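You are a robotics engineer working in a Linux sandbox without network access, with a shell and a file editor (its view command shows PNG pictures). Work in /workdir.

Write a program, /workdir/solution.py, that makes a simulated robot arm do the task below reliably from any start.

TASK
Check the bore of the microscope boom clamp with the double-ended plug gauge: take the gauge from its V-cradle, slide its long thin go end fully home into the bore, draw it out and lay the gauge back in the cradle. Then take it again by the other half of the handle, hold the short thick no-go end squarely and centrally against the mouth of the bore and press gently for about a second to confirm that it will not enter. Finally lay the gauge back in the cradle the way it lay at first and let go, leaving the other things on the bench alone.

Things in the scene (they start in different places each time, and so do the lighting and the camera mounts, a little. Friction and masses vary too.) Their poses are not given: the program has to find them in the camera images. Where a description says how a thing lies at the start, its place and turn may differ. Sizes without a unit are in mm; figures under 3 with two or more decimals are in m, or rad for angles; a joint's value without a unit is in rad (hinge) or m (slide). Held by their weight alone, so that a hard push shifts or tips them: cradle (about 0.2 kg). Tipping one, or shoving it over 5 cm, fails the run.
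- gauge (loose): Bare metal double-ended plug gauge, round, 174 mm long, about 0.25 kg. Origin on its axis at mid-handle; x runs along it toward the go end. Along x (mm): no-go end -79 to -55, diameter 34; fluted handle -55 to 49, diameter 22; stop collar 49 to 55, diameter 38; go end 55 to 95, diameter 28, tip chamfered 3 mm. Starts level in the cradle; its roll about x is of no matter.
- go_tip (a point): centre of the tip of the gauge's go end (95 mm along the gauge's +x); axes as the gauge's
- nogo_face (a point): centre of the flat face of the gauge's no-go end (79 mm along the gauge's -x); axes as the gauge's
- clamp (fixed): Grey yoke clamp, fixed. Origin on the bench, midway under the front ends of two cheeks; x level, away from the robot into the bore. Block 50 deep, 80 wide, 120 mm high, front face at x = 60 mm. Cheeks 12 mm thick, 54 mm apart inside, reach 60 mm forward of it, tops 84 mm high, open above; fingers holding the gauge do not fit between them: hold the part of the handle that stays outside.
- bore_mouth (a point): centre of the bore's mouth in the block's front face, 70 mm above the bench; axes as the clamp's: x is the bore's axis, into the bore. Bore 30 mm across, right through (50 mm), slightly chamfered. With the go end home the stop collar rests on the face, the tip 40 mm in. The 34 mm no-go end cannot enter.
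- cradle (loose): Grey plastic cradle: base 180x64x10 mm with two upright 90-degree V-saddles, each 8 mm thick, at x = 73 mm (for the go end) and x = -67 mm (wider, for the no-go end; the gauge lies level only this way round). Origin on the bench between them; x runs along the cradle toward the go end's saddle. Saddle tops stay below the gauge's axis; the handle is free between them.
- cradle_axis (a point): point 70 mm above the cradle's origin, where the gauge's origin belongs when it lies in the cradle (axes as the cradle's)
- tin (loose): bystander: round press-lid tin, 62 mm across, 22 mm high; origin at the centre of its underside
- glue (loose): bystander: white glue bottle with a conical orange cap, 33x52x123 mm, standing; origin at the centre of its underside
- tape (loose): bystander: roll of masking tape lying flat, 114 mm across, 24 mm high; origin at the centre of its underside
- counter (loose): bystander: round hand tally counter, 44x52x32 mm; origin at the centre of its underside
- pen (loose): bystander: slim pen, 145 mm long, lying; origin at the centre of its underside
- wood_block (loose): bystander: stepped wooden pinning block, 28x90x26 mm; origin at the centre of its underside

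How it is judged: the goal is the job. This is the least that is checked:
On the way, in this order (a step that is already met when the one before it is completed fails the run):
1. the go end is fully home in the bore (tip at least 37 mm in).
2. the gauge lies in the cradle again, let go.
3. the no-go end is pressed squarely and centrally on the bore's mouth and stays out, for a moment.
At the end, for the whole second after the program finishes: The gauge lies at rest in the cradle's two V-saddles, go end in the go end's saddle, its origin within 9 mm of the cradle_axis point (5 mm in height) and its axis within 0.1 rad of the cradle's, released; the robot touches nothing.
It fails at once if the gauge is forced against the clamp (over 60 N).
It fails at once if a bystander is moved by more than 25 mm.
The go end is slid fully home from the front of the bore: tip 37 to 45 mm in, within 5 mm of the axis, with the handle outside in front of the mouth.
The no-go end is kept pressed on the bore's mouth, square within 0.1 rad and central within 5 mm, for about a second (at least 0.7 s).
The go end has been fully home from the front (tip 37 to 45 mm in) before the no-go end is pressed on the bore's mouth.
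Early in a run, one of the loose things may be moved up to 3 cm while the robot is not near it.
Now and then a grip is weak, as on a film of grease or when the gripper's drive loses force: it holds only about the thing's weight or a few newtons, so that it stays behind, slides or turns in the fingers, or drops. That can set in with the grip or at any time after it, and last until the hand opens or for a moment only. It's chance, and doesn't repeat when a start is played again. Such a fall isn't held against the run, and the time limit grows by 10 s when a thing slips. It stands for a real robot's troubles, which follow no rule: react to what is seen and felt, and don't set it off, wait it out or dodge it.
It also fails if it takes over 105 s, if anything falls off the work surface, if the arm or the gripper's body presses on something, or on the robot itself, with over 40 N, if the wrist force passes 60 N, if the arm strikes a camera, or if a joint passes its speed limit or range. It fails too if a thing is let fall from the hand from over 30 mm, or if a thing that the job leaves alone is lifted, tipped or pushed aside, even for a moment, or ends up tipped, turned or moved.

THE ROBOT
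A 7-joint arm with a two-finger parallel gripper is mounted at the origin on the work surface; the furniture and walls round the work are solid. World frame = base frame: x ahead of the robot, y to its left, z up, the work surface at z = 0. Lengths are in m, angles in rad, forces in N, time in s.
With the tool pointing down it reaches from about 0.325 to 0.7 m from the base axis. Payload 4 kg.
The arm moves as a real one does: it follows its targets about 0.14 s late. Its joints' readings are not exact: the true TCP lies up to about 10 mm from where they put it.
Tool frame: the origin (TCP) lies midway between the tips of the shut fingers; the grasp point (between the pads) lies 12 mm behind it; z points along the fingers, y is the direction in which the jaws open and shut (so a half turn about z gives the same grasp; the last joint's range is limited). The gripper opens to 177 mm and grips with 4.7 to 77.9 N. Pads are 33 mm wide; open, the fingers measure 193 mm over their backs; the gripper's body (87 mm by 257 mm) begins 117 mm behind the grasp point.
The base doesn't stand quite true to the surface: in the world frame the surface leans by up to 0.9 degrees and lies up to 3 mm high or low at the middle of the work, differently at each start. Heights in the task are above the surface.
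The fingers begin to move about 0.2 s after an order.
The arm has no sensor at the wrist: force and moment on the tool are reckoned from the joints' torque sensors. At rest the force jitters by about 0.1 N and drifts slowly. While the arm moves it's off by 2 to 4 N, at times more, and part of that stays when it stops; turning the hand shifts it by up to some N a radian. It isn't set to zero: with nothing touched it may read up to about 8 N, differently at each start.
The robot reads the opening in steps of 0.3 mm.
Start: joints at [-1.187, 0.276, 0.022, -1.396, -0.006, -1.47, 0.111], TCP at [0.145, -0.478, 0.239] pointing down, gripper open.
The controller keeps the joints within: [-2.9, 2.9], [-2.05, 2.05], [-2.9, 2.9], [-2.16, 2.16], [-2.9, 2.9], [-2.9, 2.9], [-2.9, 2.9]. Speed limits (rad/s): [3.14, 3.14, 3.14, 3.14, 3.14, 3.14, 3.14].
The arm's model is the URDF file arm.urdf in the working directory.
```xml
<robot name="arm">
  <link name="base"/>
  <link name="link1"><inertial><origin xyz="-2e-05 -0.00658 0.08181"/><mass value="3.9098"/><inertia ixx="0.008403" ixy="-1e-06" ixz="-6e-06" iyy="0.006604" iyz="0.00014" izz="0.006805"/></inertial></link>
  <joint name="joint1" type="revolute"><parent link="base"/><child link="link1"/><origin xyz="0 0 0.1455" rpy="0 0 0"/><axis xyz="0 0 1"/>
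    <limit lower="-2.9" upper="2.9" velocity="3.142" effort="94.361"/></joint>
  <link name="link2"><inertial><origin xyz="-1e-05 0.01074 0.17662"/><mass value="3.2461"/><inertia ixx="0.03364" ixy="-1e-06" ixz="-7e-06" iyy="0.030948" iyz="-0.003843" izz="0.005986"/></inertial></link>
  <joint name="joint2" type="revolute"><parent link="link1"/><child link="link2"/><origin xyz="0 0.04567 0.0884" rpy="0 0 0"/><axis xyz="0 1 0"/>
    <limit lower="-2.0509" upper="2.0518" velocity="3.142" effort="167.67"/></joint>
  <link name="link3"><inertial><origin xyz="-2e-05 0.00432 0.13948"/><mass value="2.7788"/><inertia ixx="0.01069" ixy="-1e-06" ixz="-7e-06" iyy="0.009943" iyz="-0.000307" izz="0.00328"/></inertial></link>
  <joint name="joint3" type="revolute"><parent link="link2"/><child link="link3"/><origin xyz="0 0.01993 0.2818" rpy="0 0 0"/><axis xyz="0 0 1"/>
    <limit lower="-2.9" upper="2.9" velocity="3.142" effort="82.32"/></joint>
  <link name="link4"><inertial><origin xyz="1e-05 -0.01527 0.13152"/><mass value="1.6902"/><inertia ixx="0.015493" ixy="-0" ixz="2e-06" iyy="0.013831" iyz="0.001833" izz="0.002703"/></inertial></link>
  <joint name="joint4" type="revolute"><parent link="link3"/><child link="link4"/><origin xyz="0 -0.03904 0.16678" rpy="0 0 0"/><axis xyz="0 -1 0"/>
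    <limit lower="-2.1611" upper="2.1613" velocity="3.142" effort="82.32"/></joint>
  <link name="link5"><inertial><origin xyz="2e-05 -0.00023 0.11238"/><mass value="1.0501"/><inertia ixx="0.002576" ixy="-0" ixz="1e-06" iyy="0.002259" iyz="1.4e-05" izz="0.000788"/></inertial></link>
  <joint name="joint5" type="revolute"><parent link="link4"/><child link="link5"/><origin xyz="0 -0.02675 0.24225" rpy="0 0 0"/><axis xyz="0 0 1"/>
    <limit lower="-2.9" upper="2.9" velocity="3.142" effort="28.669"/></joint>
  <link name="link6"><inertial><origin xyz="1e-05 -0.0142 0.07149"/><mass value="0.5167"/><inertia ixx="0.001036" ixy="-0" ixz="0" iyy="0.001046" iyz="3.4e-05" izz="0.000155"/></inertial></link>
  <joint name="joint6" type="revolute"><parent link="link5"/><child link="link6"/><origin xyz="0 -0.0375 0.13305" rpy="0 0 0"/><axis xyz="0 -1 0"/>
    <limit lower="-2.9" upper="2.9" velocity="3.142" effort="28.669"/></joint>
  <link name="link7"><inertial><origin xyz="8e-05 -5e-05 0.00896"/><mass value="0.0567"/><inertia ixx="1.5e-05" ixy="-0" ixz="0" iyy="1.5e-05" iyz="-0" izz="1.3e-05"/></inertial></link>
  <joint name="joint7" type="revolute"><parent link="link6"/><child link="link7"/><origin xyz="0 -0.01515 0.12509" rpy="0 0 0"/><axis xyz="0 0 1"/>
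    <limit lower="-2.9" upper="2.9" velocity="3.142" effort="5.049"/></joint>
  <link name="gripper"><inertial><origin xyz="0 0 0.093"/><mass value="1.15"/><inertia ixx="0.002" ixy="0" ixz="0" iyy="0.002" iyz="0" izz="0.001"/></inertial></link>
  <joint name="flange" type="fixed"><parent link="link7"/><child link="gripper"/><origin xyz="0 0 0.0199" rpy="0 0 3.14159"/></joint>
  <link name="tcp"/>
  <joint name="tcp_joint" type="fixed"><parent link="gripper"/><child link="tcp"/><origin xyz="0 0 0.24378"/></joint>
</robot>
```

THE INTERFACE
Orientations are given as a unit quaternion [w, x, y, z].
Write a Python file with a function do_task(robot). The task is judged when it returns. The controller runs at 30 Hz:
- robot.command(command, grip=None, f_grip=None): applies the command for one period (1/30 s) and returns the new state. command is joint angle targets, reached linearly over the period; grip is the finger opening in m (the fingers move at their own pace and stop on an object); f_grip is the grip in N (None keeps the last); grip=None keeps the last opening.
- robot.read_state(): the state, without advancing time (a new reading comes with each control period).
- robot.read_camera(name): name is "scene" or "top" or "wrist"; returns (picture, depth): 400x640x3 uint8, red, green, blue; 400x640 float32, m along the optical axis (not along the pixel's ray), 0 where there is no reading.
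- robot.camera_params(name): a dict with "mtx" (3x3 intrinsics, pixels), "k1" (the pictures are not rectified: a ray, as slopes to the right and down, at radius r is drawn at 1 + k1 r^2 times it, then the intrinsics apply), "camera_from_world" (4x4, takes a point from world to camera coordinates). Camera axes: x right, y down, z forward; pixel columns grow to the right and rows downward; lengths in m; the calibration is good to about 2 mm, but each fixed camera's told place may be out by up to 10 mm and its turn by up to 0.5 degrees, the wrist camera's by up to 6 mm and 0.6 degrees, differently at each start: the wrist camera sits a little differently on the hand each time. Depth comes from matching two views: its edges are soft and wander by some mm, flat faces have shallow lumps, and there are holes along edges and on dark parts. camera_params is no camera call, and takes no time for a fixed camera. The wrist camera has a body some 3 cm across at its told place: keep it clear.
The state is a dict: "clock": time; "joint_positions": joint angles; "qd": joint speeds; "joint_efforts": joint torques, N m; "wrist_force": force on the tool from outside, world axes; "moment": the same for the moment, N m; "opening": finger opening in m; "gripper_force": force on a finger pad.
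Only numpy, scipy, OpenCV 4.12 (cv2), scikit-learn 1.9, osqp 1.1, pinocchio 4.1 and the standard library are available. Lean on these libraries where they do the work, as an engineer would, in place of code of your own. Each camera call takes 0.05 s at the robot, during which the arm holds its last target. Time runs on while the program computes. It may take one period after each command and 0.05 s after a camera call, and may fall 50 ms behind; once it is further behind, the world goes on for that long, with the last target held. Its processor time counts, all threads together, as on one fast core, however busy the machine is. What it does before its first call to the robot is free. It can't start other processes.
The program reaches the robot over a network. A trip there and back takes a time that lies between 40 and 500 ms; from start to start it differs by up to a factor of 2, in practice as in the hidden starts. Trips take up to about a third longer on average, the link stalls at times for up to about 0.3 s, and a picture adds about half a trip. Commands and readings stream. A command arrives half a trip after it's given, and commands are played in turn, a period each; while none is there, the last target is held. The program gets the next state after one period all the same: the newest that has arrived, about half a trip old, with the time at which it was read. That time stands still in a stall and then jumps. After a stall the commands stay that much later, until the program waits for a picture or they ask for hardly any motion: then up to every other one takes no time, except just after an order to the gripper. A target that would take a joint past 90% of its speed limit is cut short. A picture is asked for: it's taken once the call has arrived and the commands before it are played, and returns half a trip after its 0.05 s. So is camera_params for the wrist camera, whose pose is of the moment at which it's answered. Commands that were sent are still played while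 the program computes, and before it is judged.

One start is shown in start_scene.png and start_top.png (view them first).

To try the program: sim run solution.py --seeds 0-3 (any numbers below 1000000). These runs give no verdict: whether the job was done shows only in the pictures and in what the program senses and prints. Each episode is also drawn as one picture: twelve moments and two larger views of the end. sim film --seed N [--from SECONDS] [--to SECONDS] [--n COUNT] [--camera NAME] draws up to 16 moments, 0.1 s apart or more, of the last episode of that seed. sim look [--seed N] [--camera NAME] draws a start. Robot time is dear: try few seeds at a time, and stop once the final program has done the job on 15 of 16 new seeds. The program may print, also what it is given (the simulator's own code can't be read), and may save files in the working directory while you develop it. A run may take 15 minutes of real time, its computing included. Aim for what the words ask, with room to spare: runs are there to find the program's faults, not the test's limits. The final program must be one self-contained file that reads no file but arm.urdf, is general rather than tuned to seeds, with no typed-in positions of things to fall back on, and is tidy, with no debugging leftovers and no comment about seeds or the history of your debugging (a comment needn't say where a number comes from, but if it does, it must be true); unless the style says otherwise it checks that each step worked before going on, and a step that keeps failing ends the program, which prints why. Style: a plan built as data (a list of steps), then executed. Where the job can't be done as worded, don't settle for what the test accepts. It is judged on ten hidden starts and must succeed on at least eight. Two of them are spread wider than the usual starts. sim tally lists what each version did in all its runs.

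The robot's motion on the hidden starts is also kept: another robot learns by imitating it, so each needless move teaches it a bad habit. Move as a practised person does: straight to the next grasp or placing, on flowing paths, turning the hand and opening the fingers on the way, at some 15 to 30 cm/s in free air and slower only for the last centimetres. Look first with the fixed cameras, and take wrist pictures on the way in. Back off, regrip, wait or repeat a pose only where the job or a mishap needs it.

View /workdir/start_scene.png

View /workdir/start_top.png

```bash
cd /workdir; ls -la; sim --help; sim run --help; sim film --help; sim look --help; nproc; python -V; python -c "import matplotlib; print('mpl')"
```

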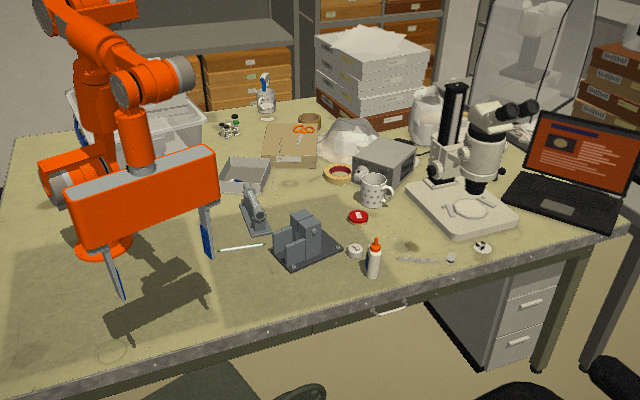

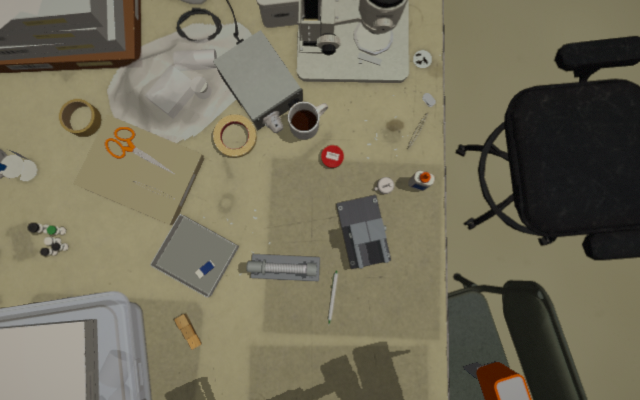

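```text
total 748
drwxr-xr-x  3 agent agent   4096 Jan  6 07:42 .
drwxr-xr-x 23 root  root    4096 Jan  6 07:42 ..
-rw-r--r--  1 agent agent   3474 Jan  1  1970 arm.urdf
drwxr-xr-x  2 agent agent   4096 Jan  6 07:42 pics
-rw-r--r--  1 agent agent 454166 Jan  1  1970 start_scene.png
-rw-r--r--  1 agent agent 293830 Jan  1  1970 start_top.png
usage: sim [-h] {run,look,film,tally} ...

positional arguments:
  {run,look,film,tally}

options:
  -h, --help            show this help message and exit
usage: sim run [-h] [--seeds SEEDS] [--film] program

positional arguments:
  program

options:
  -h, --help     show this help message and exit
  --seeds SEEDS
  --film
usage: sim film [-h] [--seed SEED] [--from START] [--to STOP] [--n N]
                [--camera CAMERA]

options:
  -h, --help       show this help message and exit
  --seed SEED
  --from START
  --to STOP
  --n N
  --camera CAMERA
usage: sim look [-h] [--seed SEED] [--camera CAMERA]

options:
  -h, --help       show this help message and exit
  --seed SEED
  --camera CAMERA
4
Python 3.13.15
Traceback (most recent call last):
  File "<string>", line 1, in <module>
    import matplotlib; print('mpl')
    ^^^^^^^^^^^^^^^^^
ModuleNotFoundError: No module named 'matplotlib'
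```

```bash
cd /workdir; mkdir -p data; cat > grab.py <<'E'
import numpy as np, pickle, time, os
def do_task(robot):
    out={}
    s=robot.read_state(); print(s)
    for n in ["top","scene","wrist"]:
        t=robot.read_state()["clock"]
        im,d=robot.read_camera(n); p=robot.camera_params(n)
        out[n]=(im,d,p); print(n,t,robot.read_state()["clock"],p)
    out["s"]=robot.read_state()
    k=len(os.listdir("data"))
    pickle.dump(out,open(f"data/g{k}_{os.getpid()}.pkl","wb"))
E
sim run grab.py --seeds 0-0; ls data pics; sim tally
```

```text
seed 0: ran (2.06 s)
  peaks (forces smoothed over 0.04 s; joint_speed as a share of its limit): {'wrist_N': 0.01, 'joint_speed': 0.0}
  printed:
    {'clock': 0.0, 'joint_positions': array([-1.18551861,  0.27573097,  0.02614407, -1.40011925, -0.00400326,
           -1.46872583,  0.11134728]), 'qd': array([-0.00046746, -0.00110808, -0.00121158,  0.00010739,  0.00033144,
            0.00189775,  0.00025947]), 'joint_efforts': array([ -1.8327289 , -30.83852177,  -2.18252431,  14.1885861 ,
            -2.02913843,   0.689955  ,   0.20727136]), 'wrist_force': array([ 2.23068104,  2.88921246, -4.75024123]), 'moment': array([ 0.4746275 , -0.14544669,  0.13297998]), 'gripper_force': 0.0, 'opening': 0.177408}
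    top 0.0 0.1667 {'mtx': array([[515.80678387,   0.        , 320.76644945],
           [  0.        , 515.80678387, 195.72039677],
           [  0.        ,   0.        ,   1.        ]]), 'k1': 0.021241157176642992, 'camera_from_world': array([[-1.82924671e-04, -9.99976755e-01, -6.81591054e-03,
            -1.04461940e-01],
           [-9.94514359e-01,  8.94861114e-04, -1.04596311e-01,
             6.25437201e-01],
           [ 1.04599979e-01,  6.75938766e-03, -9.94491405e-01,
             1.32578895e+00],
           [ 0.00000000e+00,  0.00000000e+00,  0.00000000e+00,
             1.00000000e+00]])}
    scene 0.1667 0.3833 {'mtx': array([[504.60752492,   0.        , 319.62326264],
           [  0.        , 504.60752492, 199.66676177],
           [  0.        ,   0.        ,   1.        ]]), 'k1': 0.03078496746725695, 'camera_from_world': array([[ 0.93121911, -0.36296685, -0.0329552 , -0.59832632],
           [-0.22534068, -0.50233437, -0.83479444,  0.13338227],
           [ 0.28644817,  0.78480268, -0.54957455,  1.46055374],
           [ 0.        ,  0.        ,  0.        ,  1.        ]])}
    wrist 0.3833 0.7083 {'mtx': array([[316.2594339 ,   0.        , 317.69091252],
           [  0.        , 316.2594339 , 201.87170211],
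           [  0.        ,   0.        ,   1.        ]]), 'k1': -0.0381815032855498, 'camera_from_world': array([[-0.95538835, -0.29534044, -0.00266879, -0.00882344],
           [-0.28697245,  0.92610599,  0.24489694,  0.45170649],
           [-0.06985639,  0.23473755, -0.96954544,  0.58932996],
           [ 0.        ,  0.        ,  0.        ,  1.        ]])}
1 run
data:
g0_915.pkl

pics:
version 1, grab.py: 1 runs, on seeds 0; peak wrist force 0 N, highest fall 0 mm, largest shift of a thing to be left alone 0 mm
The program as it stands hasn't run.
```

```bash
cd /workdir; sed -i 's/; print(s)//; s/; print(n,t,robot.read_state()\["clock"\],p)//; s/g{k}_{os.getpid()}/g{k}/' grab.py; mv data/g0_915.pkl data/g0.pkl; for s in 1 2 3 4 5 6 7 8 9 10 11; do sim run grab.py --seeds $s-$s | head -1; done; ls data pics
cat > v.py <<'E'
import pickle,cv2,numpy as np
for name in ["top","scene"]:
  ims=[pickle.load(open(f"data/g{i}.pkl","rb"))[name][0][:,:,::-1] for i in range(12)]
  cv2.imwrite(f"pics/all_{name}.png",np.vstack([np.hstack(ims[i*3:i*3+3]) for i in range(4)]))
E
python v.py
```

View /workdir/pics/all_top.png

View /workdir/pics/all_scene.png

```text
seed 1: ran (2.2 s)
seed 2: ran (1.92 s)
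seed 3: ran (1.99 s)
seed 4: ran (2.08 s)
seed 5: ran (2.33 s)
seed 6: ran (2.33 s)
seed 7: ran (2.1 s)
seed 8: ran (2.04 s)
seed 9: ran (1.92 s)
seed 10: ran (2.01 s)
seed 11: ran (1.93 s)
data:
g0.pkl
g1.pkl
g10.pkl
g11.pkl
g2.pkl
g3.pkl
g4.pkl
g5.pkl
g6.pkl
g7.pkl
g8.pkl
g9.pkl

pics:
```

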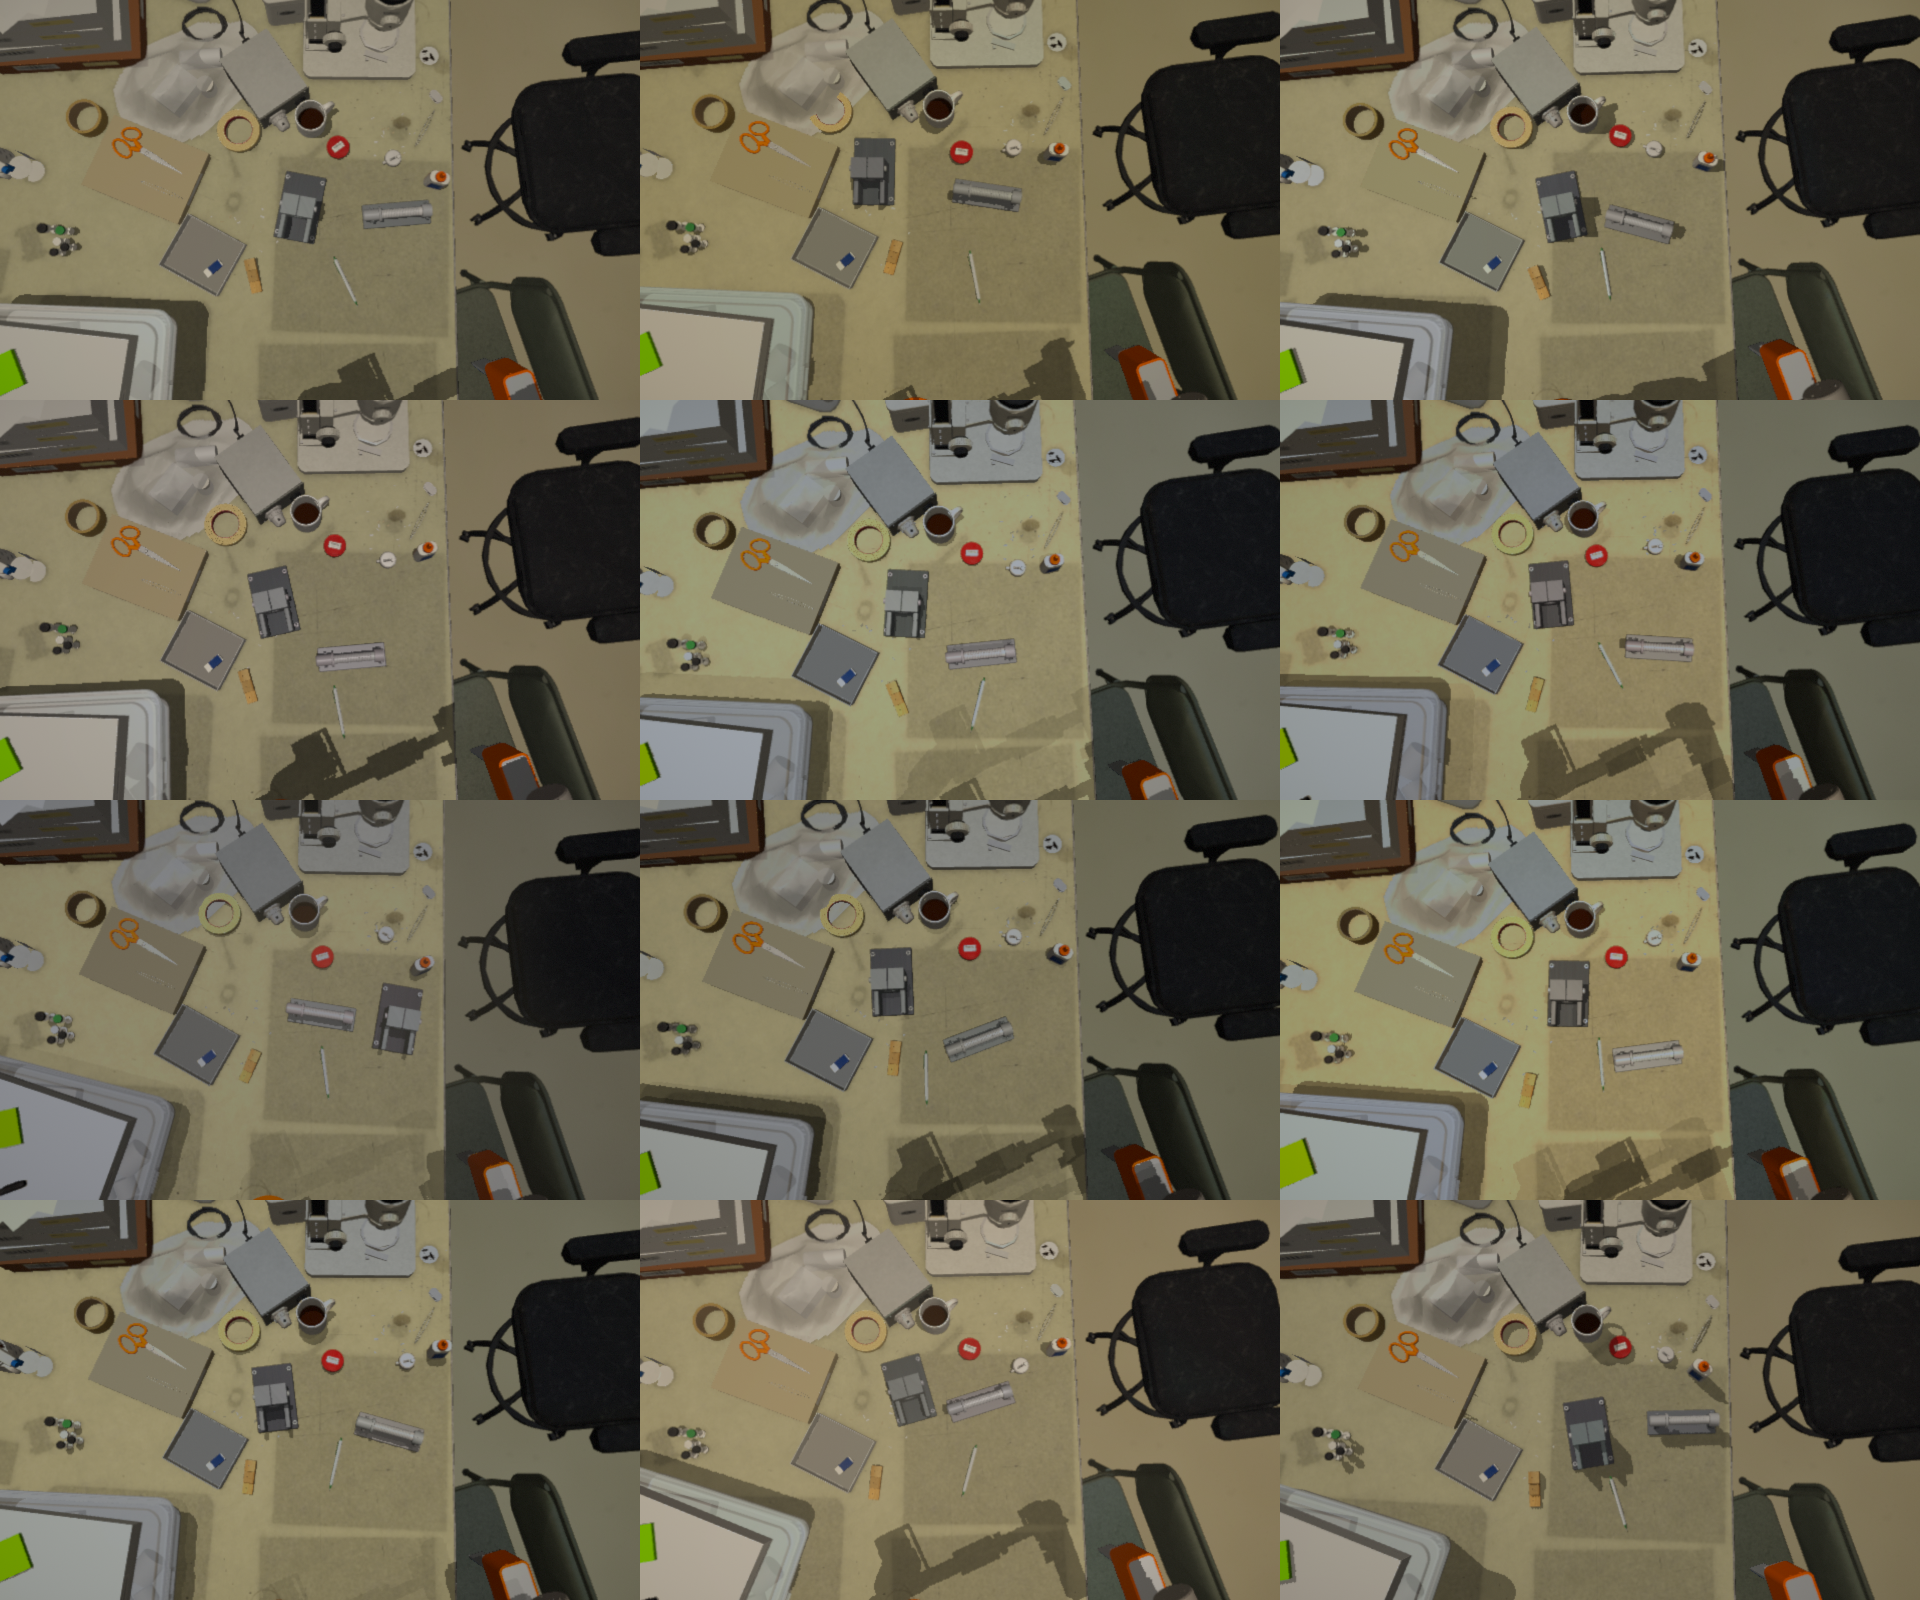

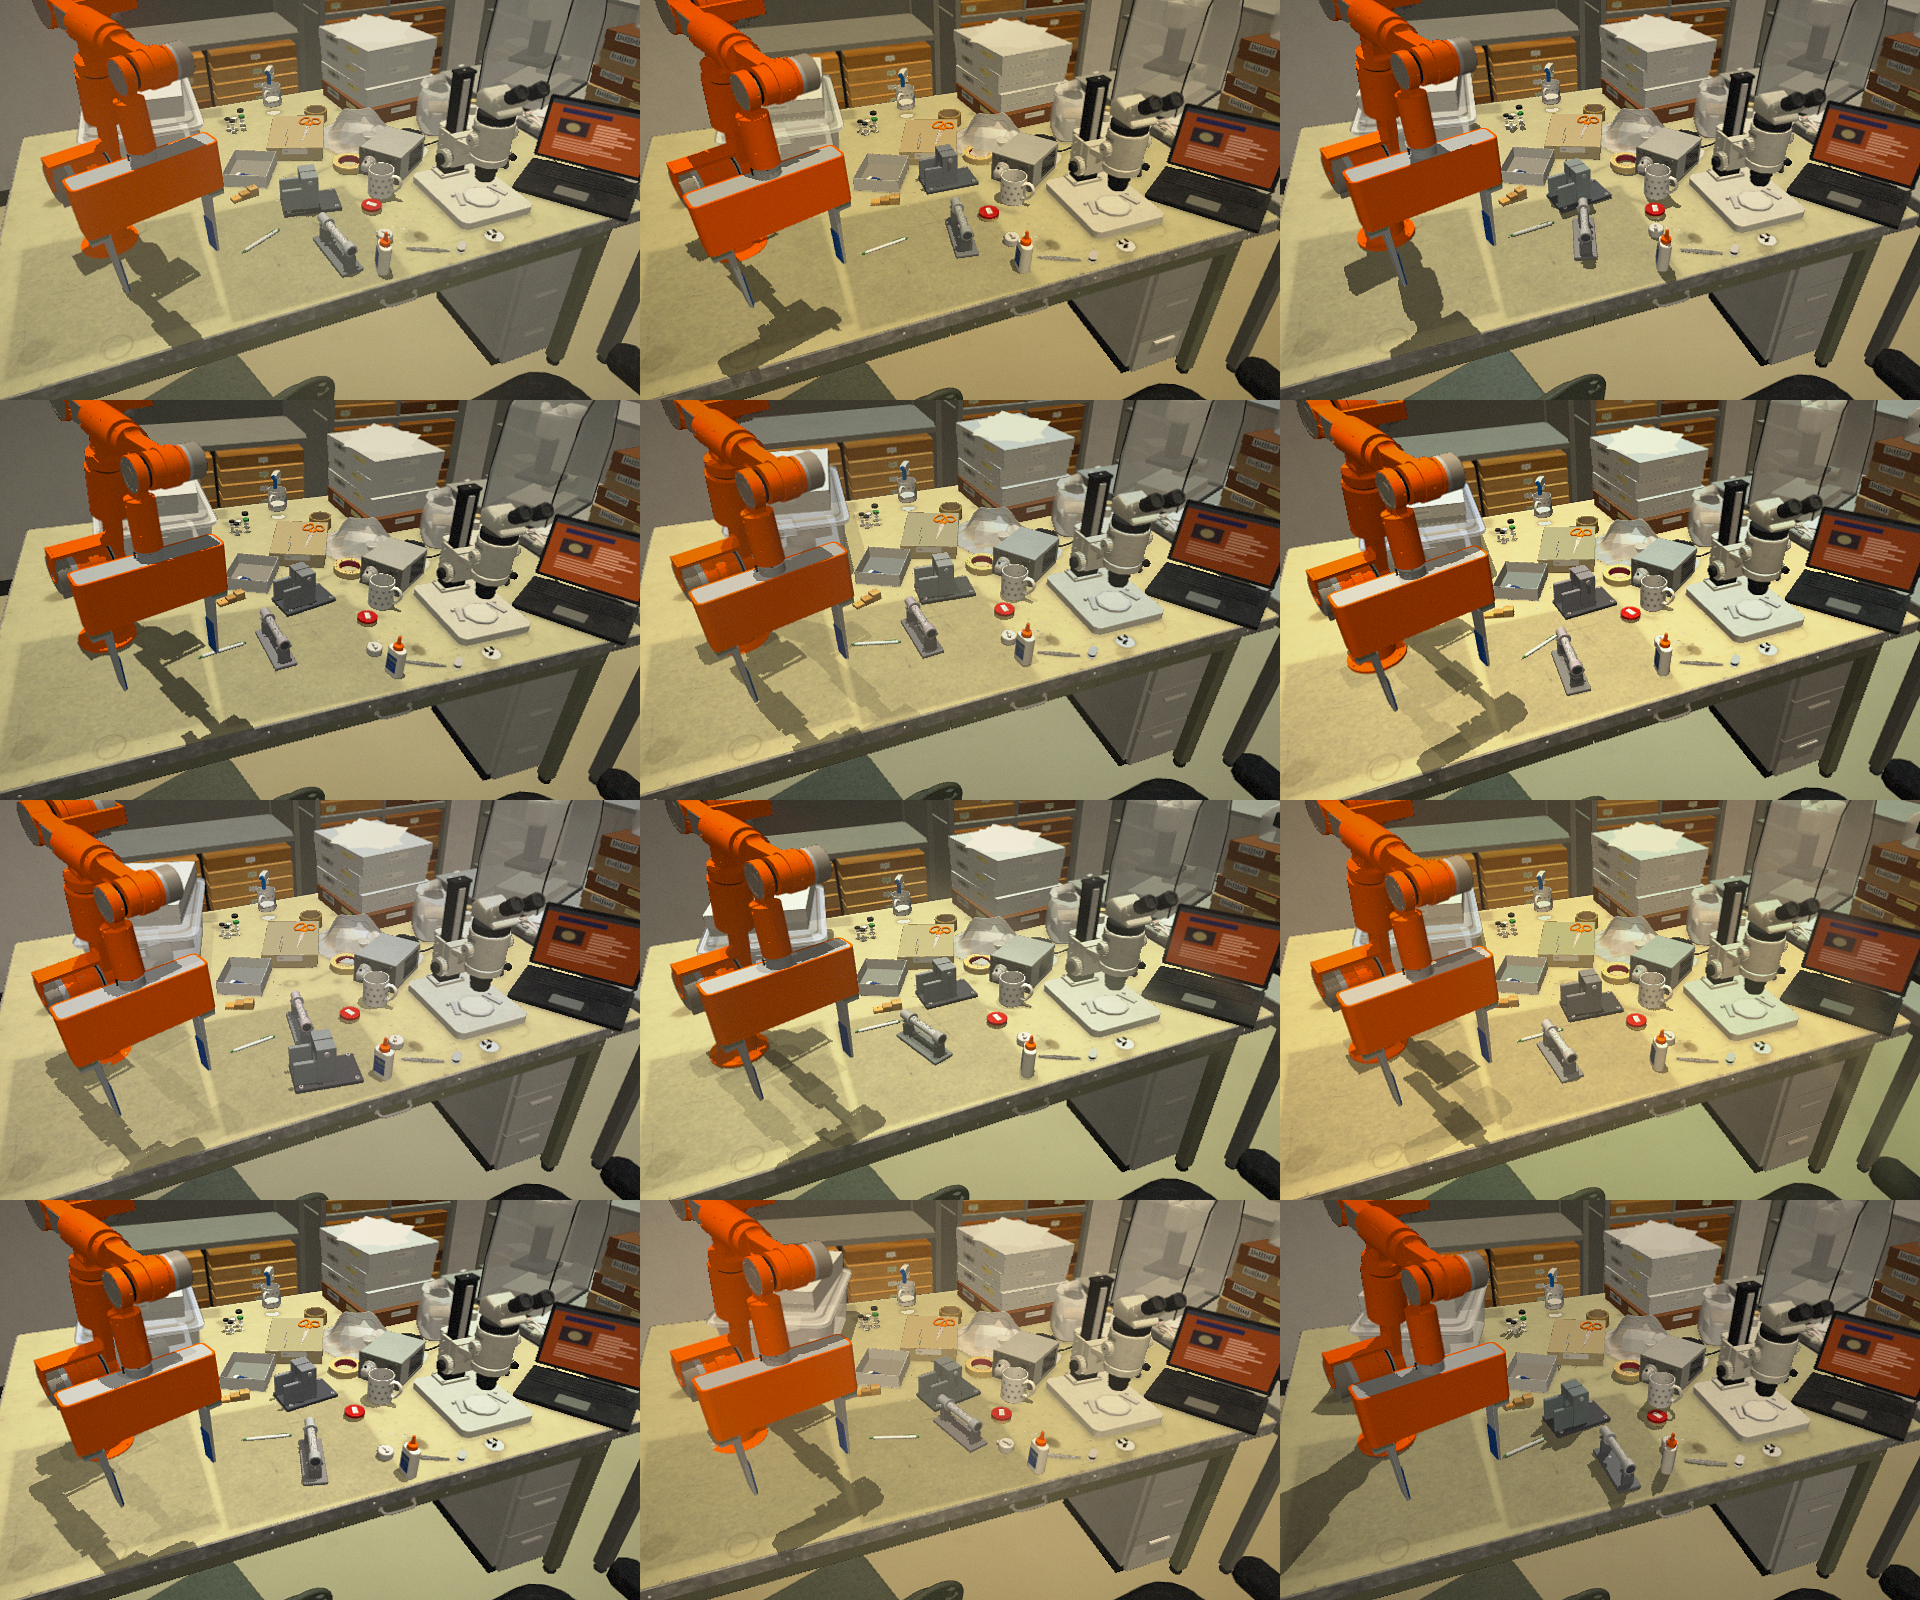

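```bash
cd /workdir; cat > u.py <<'E'
import pickle,cv2,numpy as np,pinocchio as pin
np.set_printoptions(precision=4,suppress=True,linewidth=150)
def rays(p):
    K=p["mtx"];v,u=np.mgrid[:400,:640]
    x=(u-K[0,2])/K[0,0];y=(v-K[1,2])/K[1,1];a,b=x.copy(),y.copy()
    for _ in range(8):
        f=1+p["k1"]*(a*a+b*b);a=x/f;b=y/f
    return np.dstack([a,b,np.ones_like(a)])
def cloud(d,p):
    T=np.linalg.inv(p["camera_from_world"]);return (rays(p)*d[...,None])@T[:3,:3].T+T[:3,3]
M=pin.buildModelFromUrdf("arm.urdf");D=M.createData();F=M.getFrameId("tcp")
def fk(q):
    pin.framesForwardKinematics(M,D,np.array(q));return D.oMf[F].homogeneous.copy()
E
cat > v.py <<'E'
from u import *
for i in range(6):
    g=pickle.load(open(f"data/g{i}.pkl","rb"))
    T=fk(g["s"]["joint_positions"])
    print(np.linalg.inv(T)@np.linalg.inv(g["wrist"][2]["camera_from_world"]), g["s"]["clock"], g["s"]["joint_positions"])
print(T)
for n in ["top","scene"]: print(np.linalg.inv(g[n][2]["camera_from_world"]))
rows=[]
for i in [0,10]:
    g=pickle.load(open(f"data/g{i}.pkl","rb"))
    r=[]
    for n,sl in [("top",np.s_[130:290,240:460]),("scene",np.s_[140:300,230:450])]:
        im,d,p=g[n];P=cloud(d,p)
        z=cv2.applyColorMap(np.clip((P[...,2]+.02)/.16*255,0,255).astype(np.uint8),cv2.COLORMAP_TURBO);z[d==0]=0
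        r.append(np.vstack([cv2.resize(a[sl],None,fx=4,fy=4,interpolation=cv2.INTER_NEAREST) for a in (im[...,::-1],z)]))
    cv2.imwrite(f"pics/d{i}.png",np.hstack(r))
im,d,p=g["wrist"]
z=cv2.applyColorMap(np.clip(d/.7*255,0,255).astype(np.uint8),cv2.COLORMAP_TURBO);z[d==0]=0
cv2.imwrite("pics/w.png",np.hstack([im[...,::-1],z]))
E
python v.py
```

View /workdir/pics/d0.png

View /workdir/pics/w.png

```text
[[ 0.0002 -0.9703 -0.2418  0.0827]
 [ 1.      0.0002  0.0002  0.0101]
 [-0.0001 -0.2418  0.9703 -0.2242]
 [ 0.      0.      0.      1.    ]] 0.7083 [-1.1854  0.2757  0.0261 -1.4001 -0.004  -1.4687  0.1113]
[[ 0.0002 -0.9703 -0.2418  0.0827]
 [ 1.      0.0002  0.0002  0.0101]
 [-0.0001 -0.2418  0.9703 -0.2242]
 [ 0.      0.      0.      1.    ]] 0.8333 [-1.1889  0.2798  0.026  -1.4002 -0.0063 -1.4678  0.1126]
[[ 0.0002 -0.9703 -0.2418  0.0827]
 [ 1.      0.0002  0.0002  0.0101]
 [-0.0001 -0.2418  0.9703 -0.2242]
 [ 0.      0.      0.      1.    ]] 0.575 [-1.1852  0.2757  0.0261 -1.3962 -0.004  -1.4684  0.111 ]
[[ 0.0002 -0.9703 -0.2418  0.0827]
 [ 1.      0.0002  0.0002  0.0101]
 [-0.0001 -0.2418  0.9703 -0.2242]
 [ 0.      0.      0.      1.    ]] 0.6417 [-1.1851  0.2757  0.0261 -1.3962 -0.004  -1.4678  0.1106]
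[[ 0.0002 -0.9703 -0.2418  0.0827]
 [ 1.      0.0002  0.0002  0.0101]
 [-0.0001 -0.2418  0.9703 -0.2242]
 [ 0.      0.      0.      1.    ]] 0.725 [-1.1889  0.2757  0.026  -1.4002 -0.0041 -1.4678  0.1132]
[[ 0.0002 -0.9703 -0.2418  0.0827]
 [ 1.      0.0002  0.0002  0.0101]
 [-0.0001 -0.2418  0.9703 -0.2242]
 [ 0.      0.      0.      1.    ]] 0.95 [-1.1852  0.2798  0.0261 -1.4001 -0.004  -1.4695  0.1112]
[[ 0.2955 -0.9554 -0.0001  0.148 ]
 [-0.9553 -0.2955  0.0084 -0.4761]
 [-0.0081 -0.0024 -1.      0.2348]
 [ 0.      0.      0.      1.    ]]
[[-0.0225 -0.9933  0.1133  0.4569]
 [-0.9997  0.0236  0.0084 -0.1326]
 [-0.0111 -0.1131 -0.9935  1.3979]
 [ 0.      0.      0.      1.    ]]
[[ 0.9286 -0.2148  0.3025  0.1777]
 [-0.3706 -0.4971  0.7846 -1.2702]
 [-0.0181 -0.8407 -0.5412  0.8854]
 [ 0.      0.      0.      1.    ]]
```

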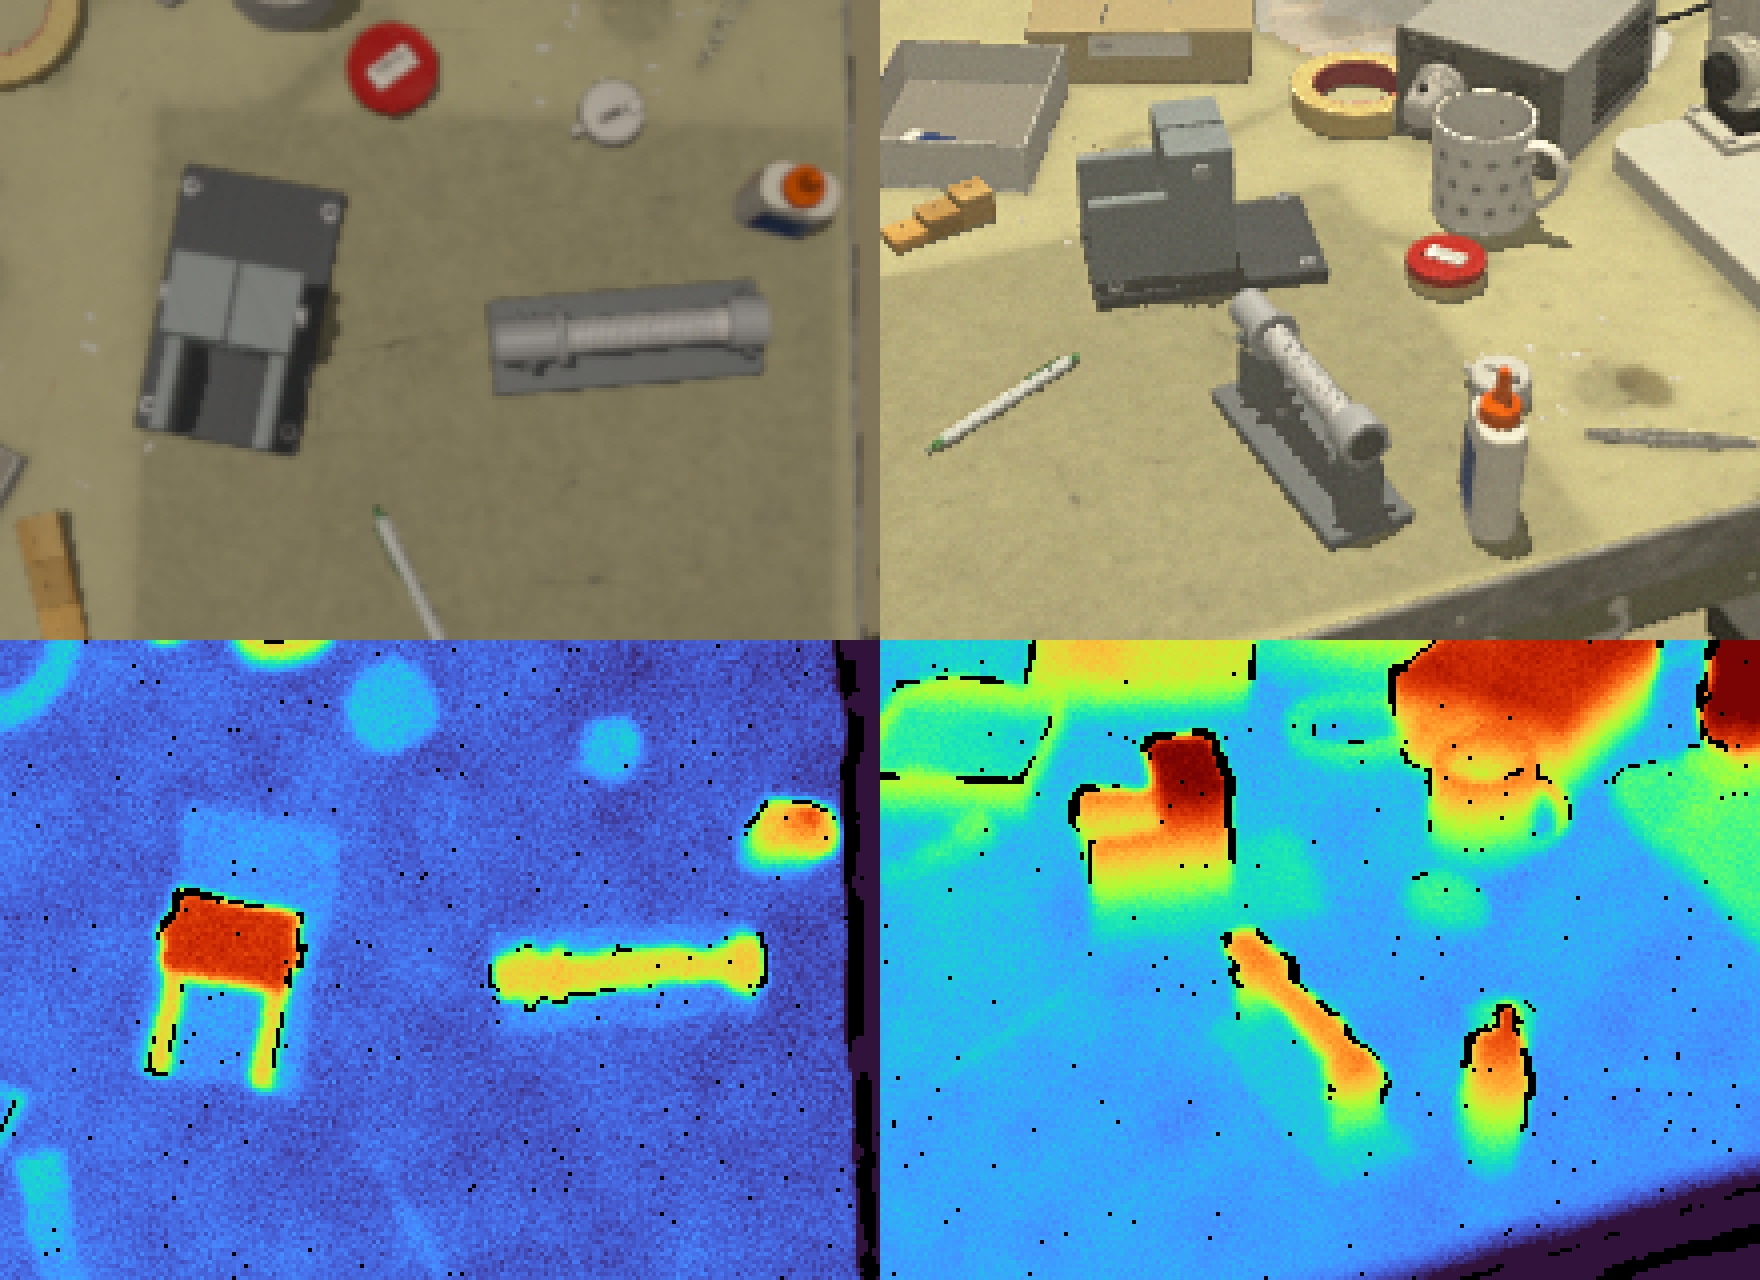

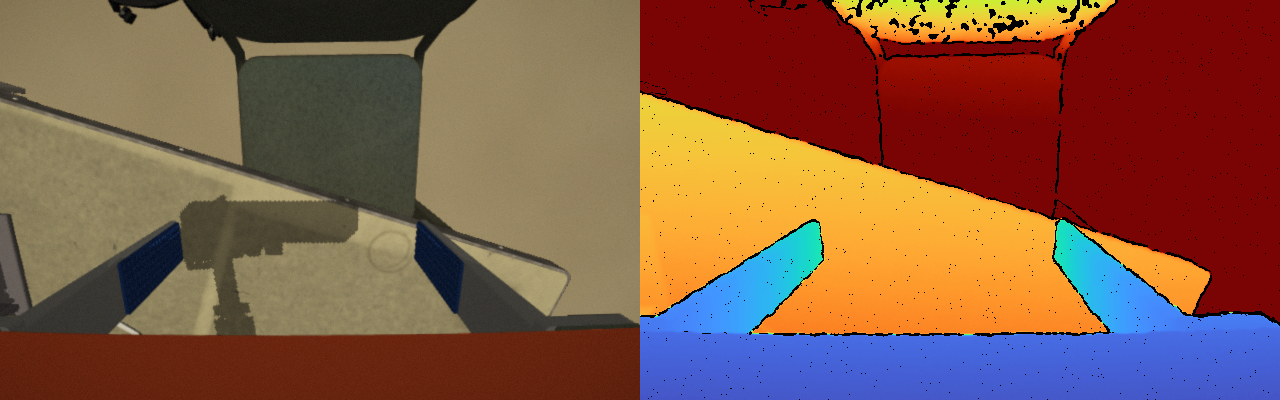

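```bash
cd /workdir; cat > v.py <<'E'
from u import *
tiles=[]
for i in range(12):
    g=pickle.load(open(f"data/g{i}.pkl","rb"))
    T=np.linalg.inv(fk(g["s"]["joint_positions"]))
    im,d,p=g["wrist"];P=cloud(d,p)@T[:3,:3].T+T[:3,3]
    m=(d>0)&(P[...,2]<0.03)
    Q=P[m]*1000;C=im[m][:,::-1]
    o=[]
    for s in(-1,1):
        k=(Q[:,1]*s>60)&(Q[:,2]>-50)&(Q[:,2]<-15)&(abs(Q[:,0])<12)
        o.append(np.median(Q[k,1]))
    k=(Q[:,2]<-110)&(abs(Q[:,1])<50)&(Q[:,2]>-170)&(Q[:,2]<-140)
    print(i,np.round(o,2),round(o[1]-o[0],2),np.median(Q[k,0]),p["mtx"][0,0],p["k1"])
    if i<2:
        t=np.full((600,1500,3),255,np.uint8)
        for (a,b,ox) in[(1,2,450),(0,2,1100)]:
            u=(Q[:,a]*3+ox).astype(int);v=(Q[:,b]*3+520).astype(int);ok=(u>=0)&(u<1500)&(v>=0)&(v<600)
            t[v[ok],u[ok]]=C[ok]
            cv2.line(t,(ox,0),(ox,600),(0,255,0));cv2.line(t,(0,520),(1500,520),(0,255,0))
        tiles.append(t)
cv2.imwrite("pics/f.png",np.vstack(tiles))
cv2.imwrite("pics/f2.png",np.hstack([cv2.resize(np.clip(im[200:350,a:a+160,::-1]*2.,0,255).astype(np.uint8),None,fx=5,fy=5,interpolation=cv2.INTER_CUBIC) for a in(60,380)]))
E
python v.py
```

View /workdir/pics/f.png

View /workdir/pics/f2.png

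```text
0 [-87.92  89.42] 177.34 23.559489236262277 316.2594338966964 -0.0381815032855498
1 [-94.02  84.41] 178.44 24.14760718385406 316.2594338966964 -0.0381815032855498
2 [-88.84  89.61] 178.45 22.118308758951265 316.2594338966964 -0.0381815032855498
3 [-89.7   88.36] 178.06 26.967386808754988 316.2594338966964 -0.0381815032855498
4 [-89.62  88.28] 177.9 27.99230657781637 316.2594338966964 -0.0381815032855498
5 [-88.34  89.68] 178.03 30.81514241612232 316.2594338966964 -0.0381815032855498
6 [-87.51  89.34] 176.85 26.56343537520639 316.2594338966964 -0.0381815032855498
7 [-91.24  86.74] 177.98 26.576354313379845 316.2594338966964 -0.0381815032855498
8 [-91.5   86.27] 177.77 25.174307187611266 316.2594338966964 -0.0381815032855498
9 [-87.05  91.02] 178.07 26.072017349331176 316.2594338966964 -0.0381815032855498
10 [-93.52  84.17] 177.69 23.253526720865835 316.2594338966964 -0.0381815032855498
11 [-87.67  90.49] 178.17 21.993387080941396 316.2594338966964 -0.0381815032855498
```

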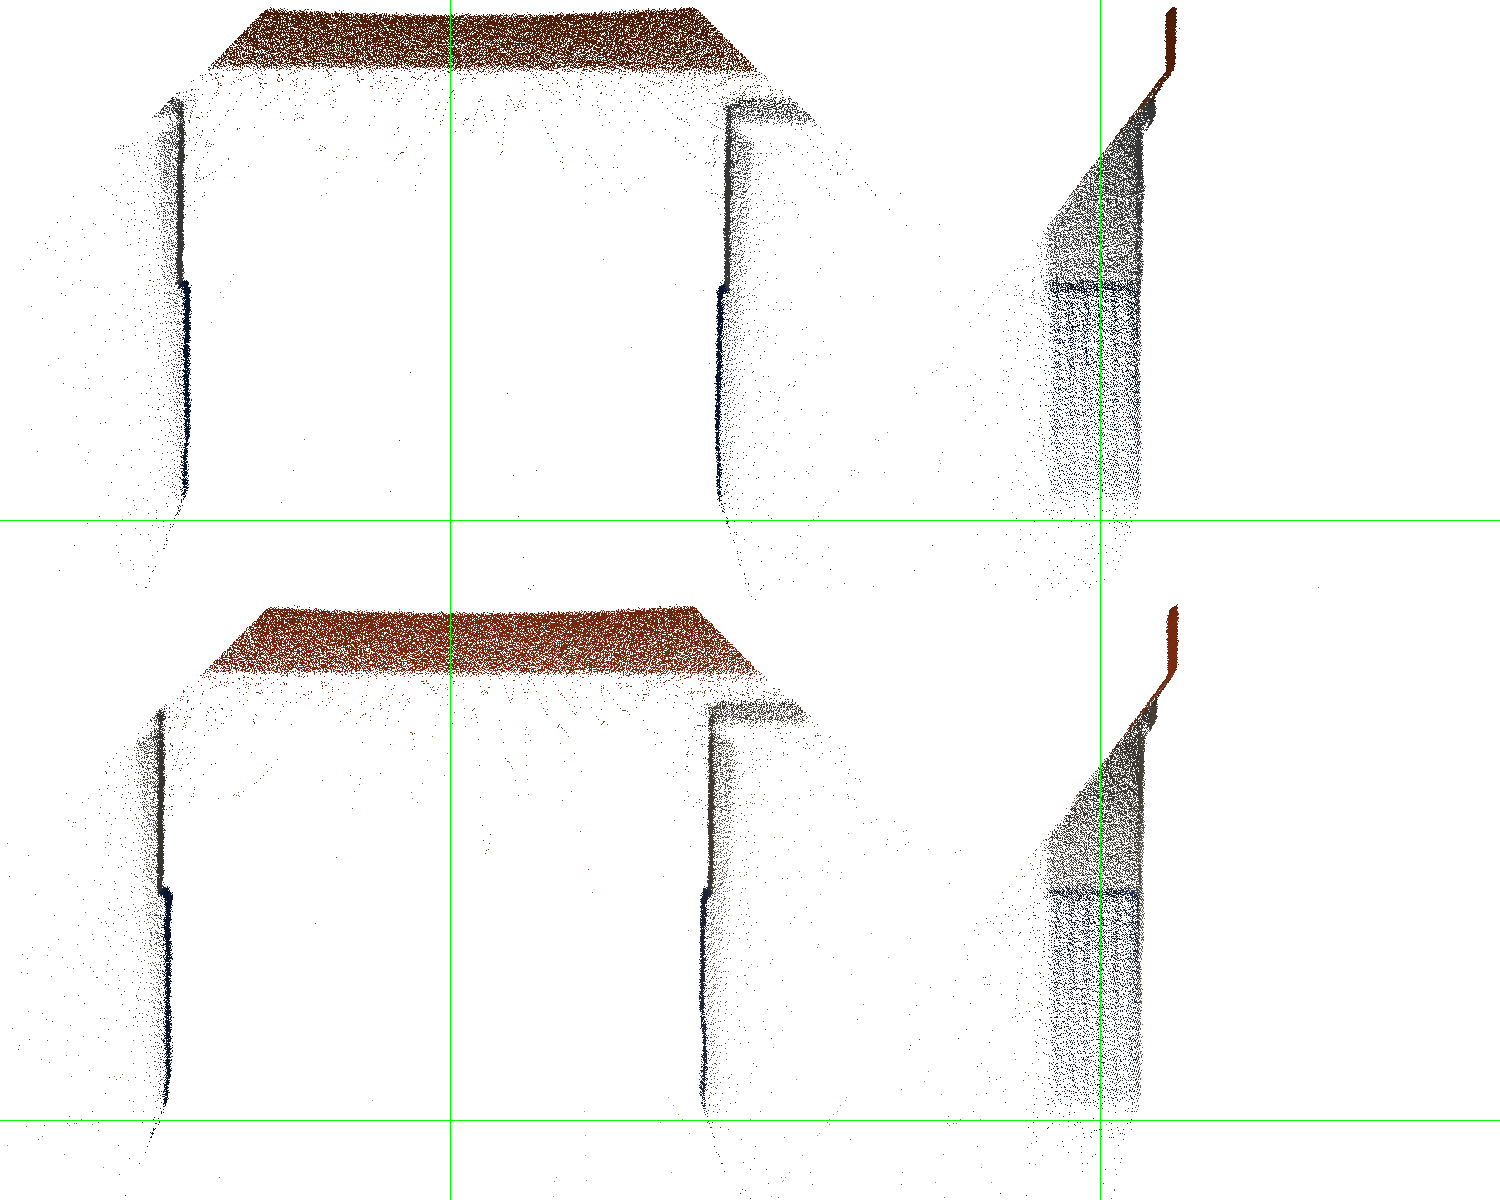

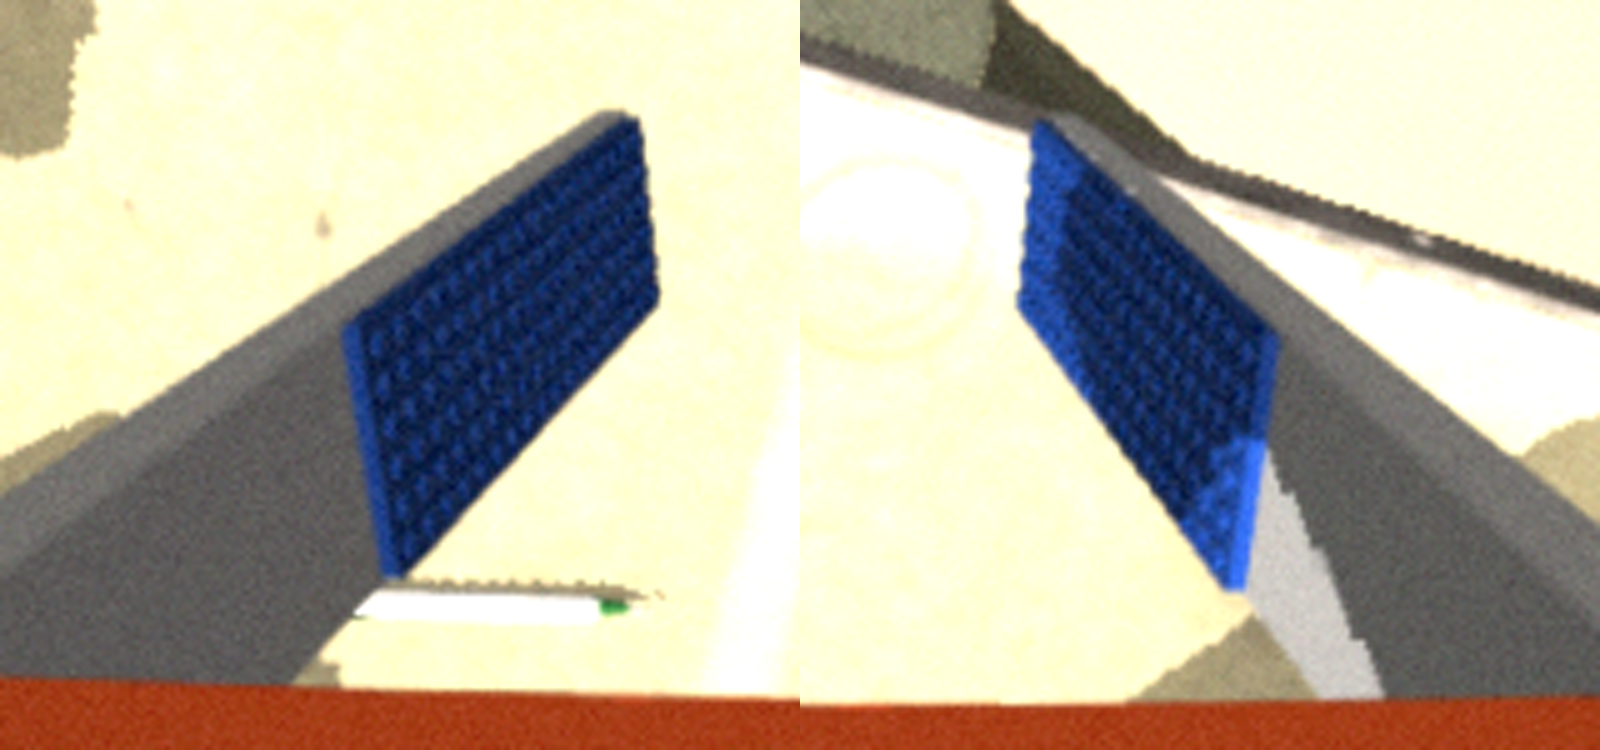

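```bash
cd /workdir; cat > v.py <<'E'
from u import *
R=[]
for i in range(12):
    g=pickle.load(open(f"data/g{i}.pkl","rb"))
    im,d,p=g["wrist"]
    T=np.linalg.inv(fk(g["s"]["joint_positions"]))@np.linalg.inv(p["camera_from_world"])
    r=rays(p)@T[:3,:3].T;o=T[:3,3];P=o+r*d[...,None]
    f=cv2.GaussianBlur(im.astype(np.float32),(0,0),.7)
    blue=(f[...,2]>1.5*f[...,0]+4)
    row=[]
    for s in(-1,1):
        near=(d>0)&(abs(P[...,1]-s*.0887)<.012)&(abs(P[...,0])<.03)&(P[...,2]>-.1)&(P[...,2]<.015)
        n,lab=cv2.connectedComponents(blue.astype(np.uint8))
        k=np.bincount(lab[near&blue]).argmax();m=(lab==k).astype(np.uint8)
        core=(cv2.erode(m,np.ones((7,7)))>0)&near
        y=np.median(P[core][:,1])
        c=max(cv2.findContours(m,cv2.RETR_EXTERNAL,cv2.CHAIN_APPROX_NONE)[0],key=len)[:,0]
        rr=r[c[:,1],c[:,0]];Q=o+rr*((y-o[1])/rr[:,1])[:,None]
        mo=cv2.moments((Q[:,[2,0]]*1000).astype(np.float32))
        a=.5*np.arctan2(2*mo["mu11"],mo["mu20"]-mo["mu02"])
        row+=[mo["m01"]/mo["m00"],y*1000,mo["m10"]/mo["m00"],np.degrees(a),np.sqrt(12*mo["mu20"]/mo["m00"]),np.sqrt(12*mo["mu02"]/mo["m00"])]
    R.append(row)
R=np.array(R);np.set_printoptions(precision=2);print(R);print(R.mean(0));print(R.std(0))
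E
python v.py
```

```text
numpy/_core/fromnumeric.py:3860: RuntimeWarning: Mean of empty slice.
  return _methods._mean(a, axis=axis, dtype=dtype,
numpy/_core/_methods.py:144: RuntimeWarning: invalid value encountered in scalar divide
  ret = ret.dtype.type(ret / rcount)
Traceback (most recent call last):
  File "/workdir/v.py", line 21, in <module>
    row+=[mo["m01"]/mo["m00"],y*1000,mo["m10"]/mo["m00"],np.degrees(a),np.sqrt(12*mo["mu20"]/mo["m00"]),np.sqrt(12*mo["mu02"]/mo["m00"])]
          ~~~~~~~~~^~~~~~~~~~
ZeroDivisionError: float division by zero
```

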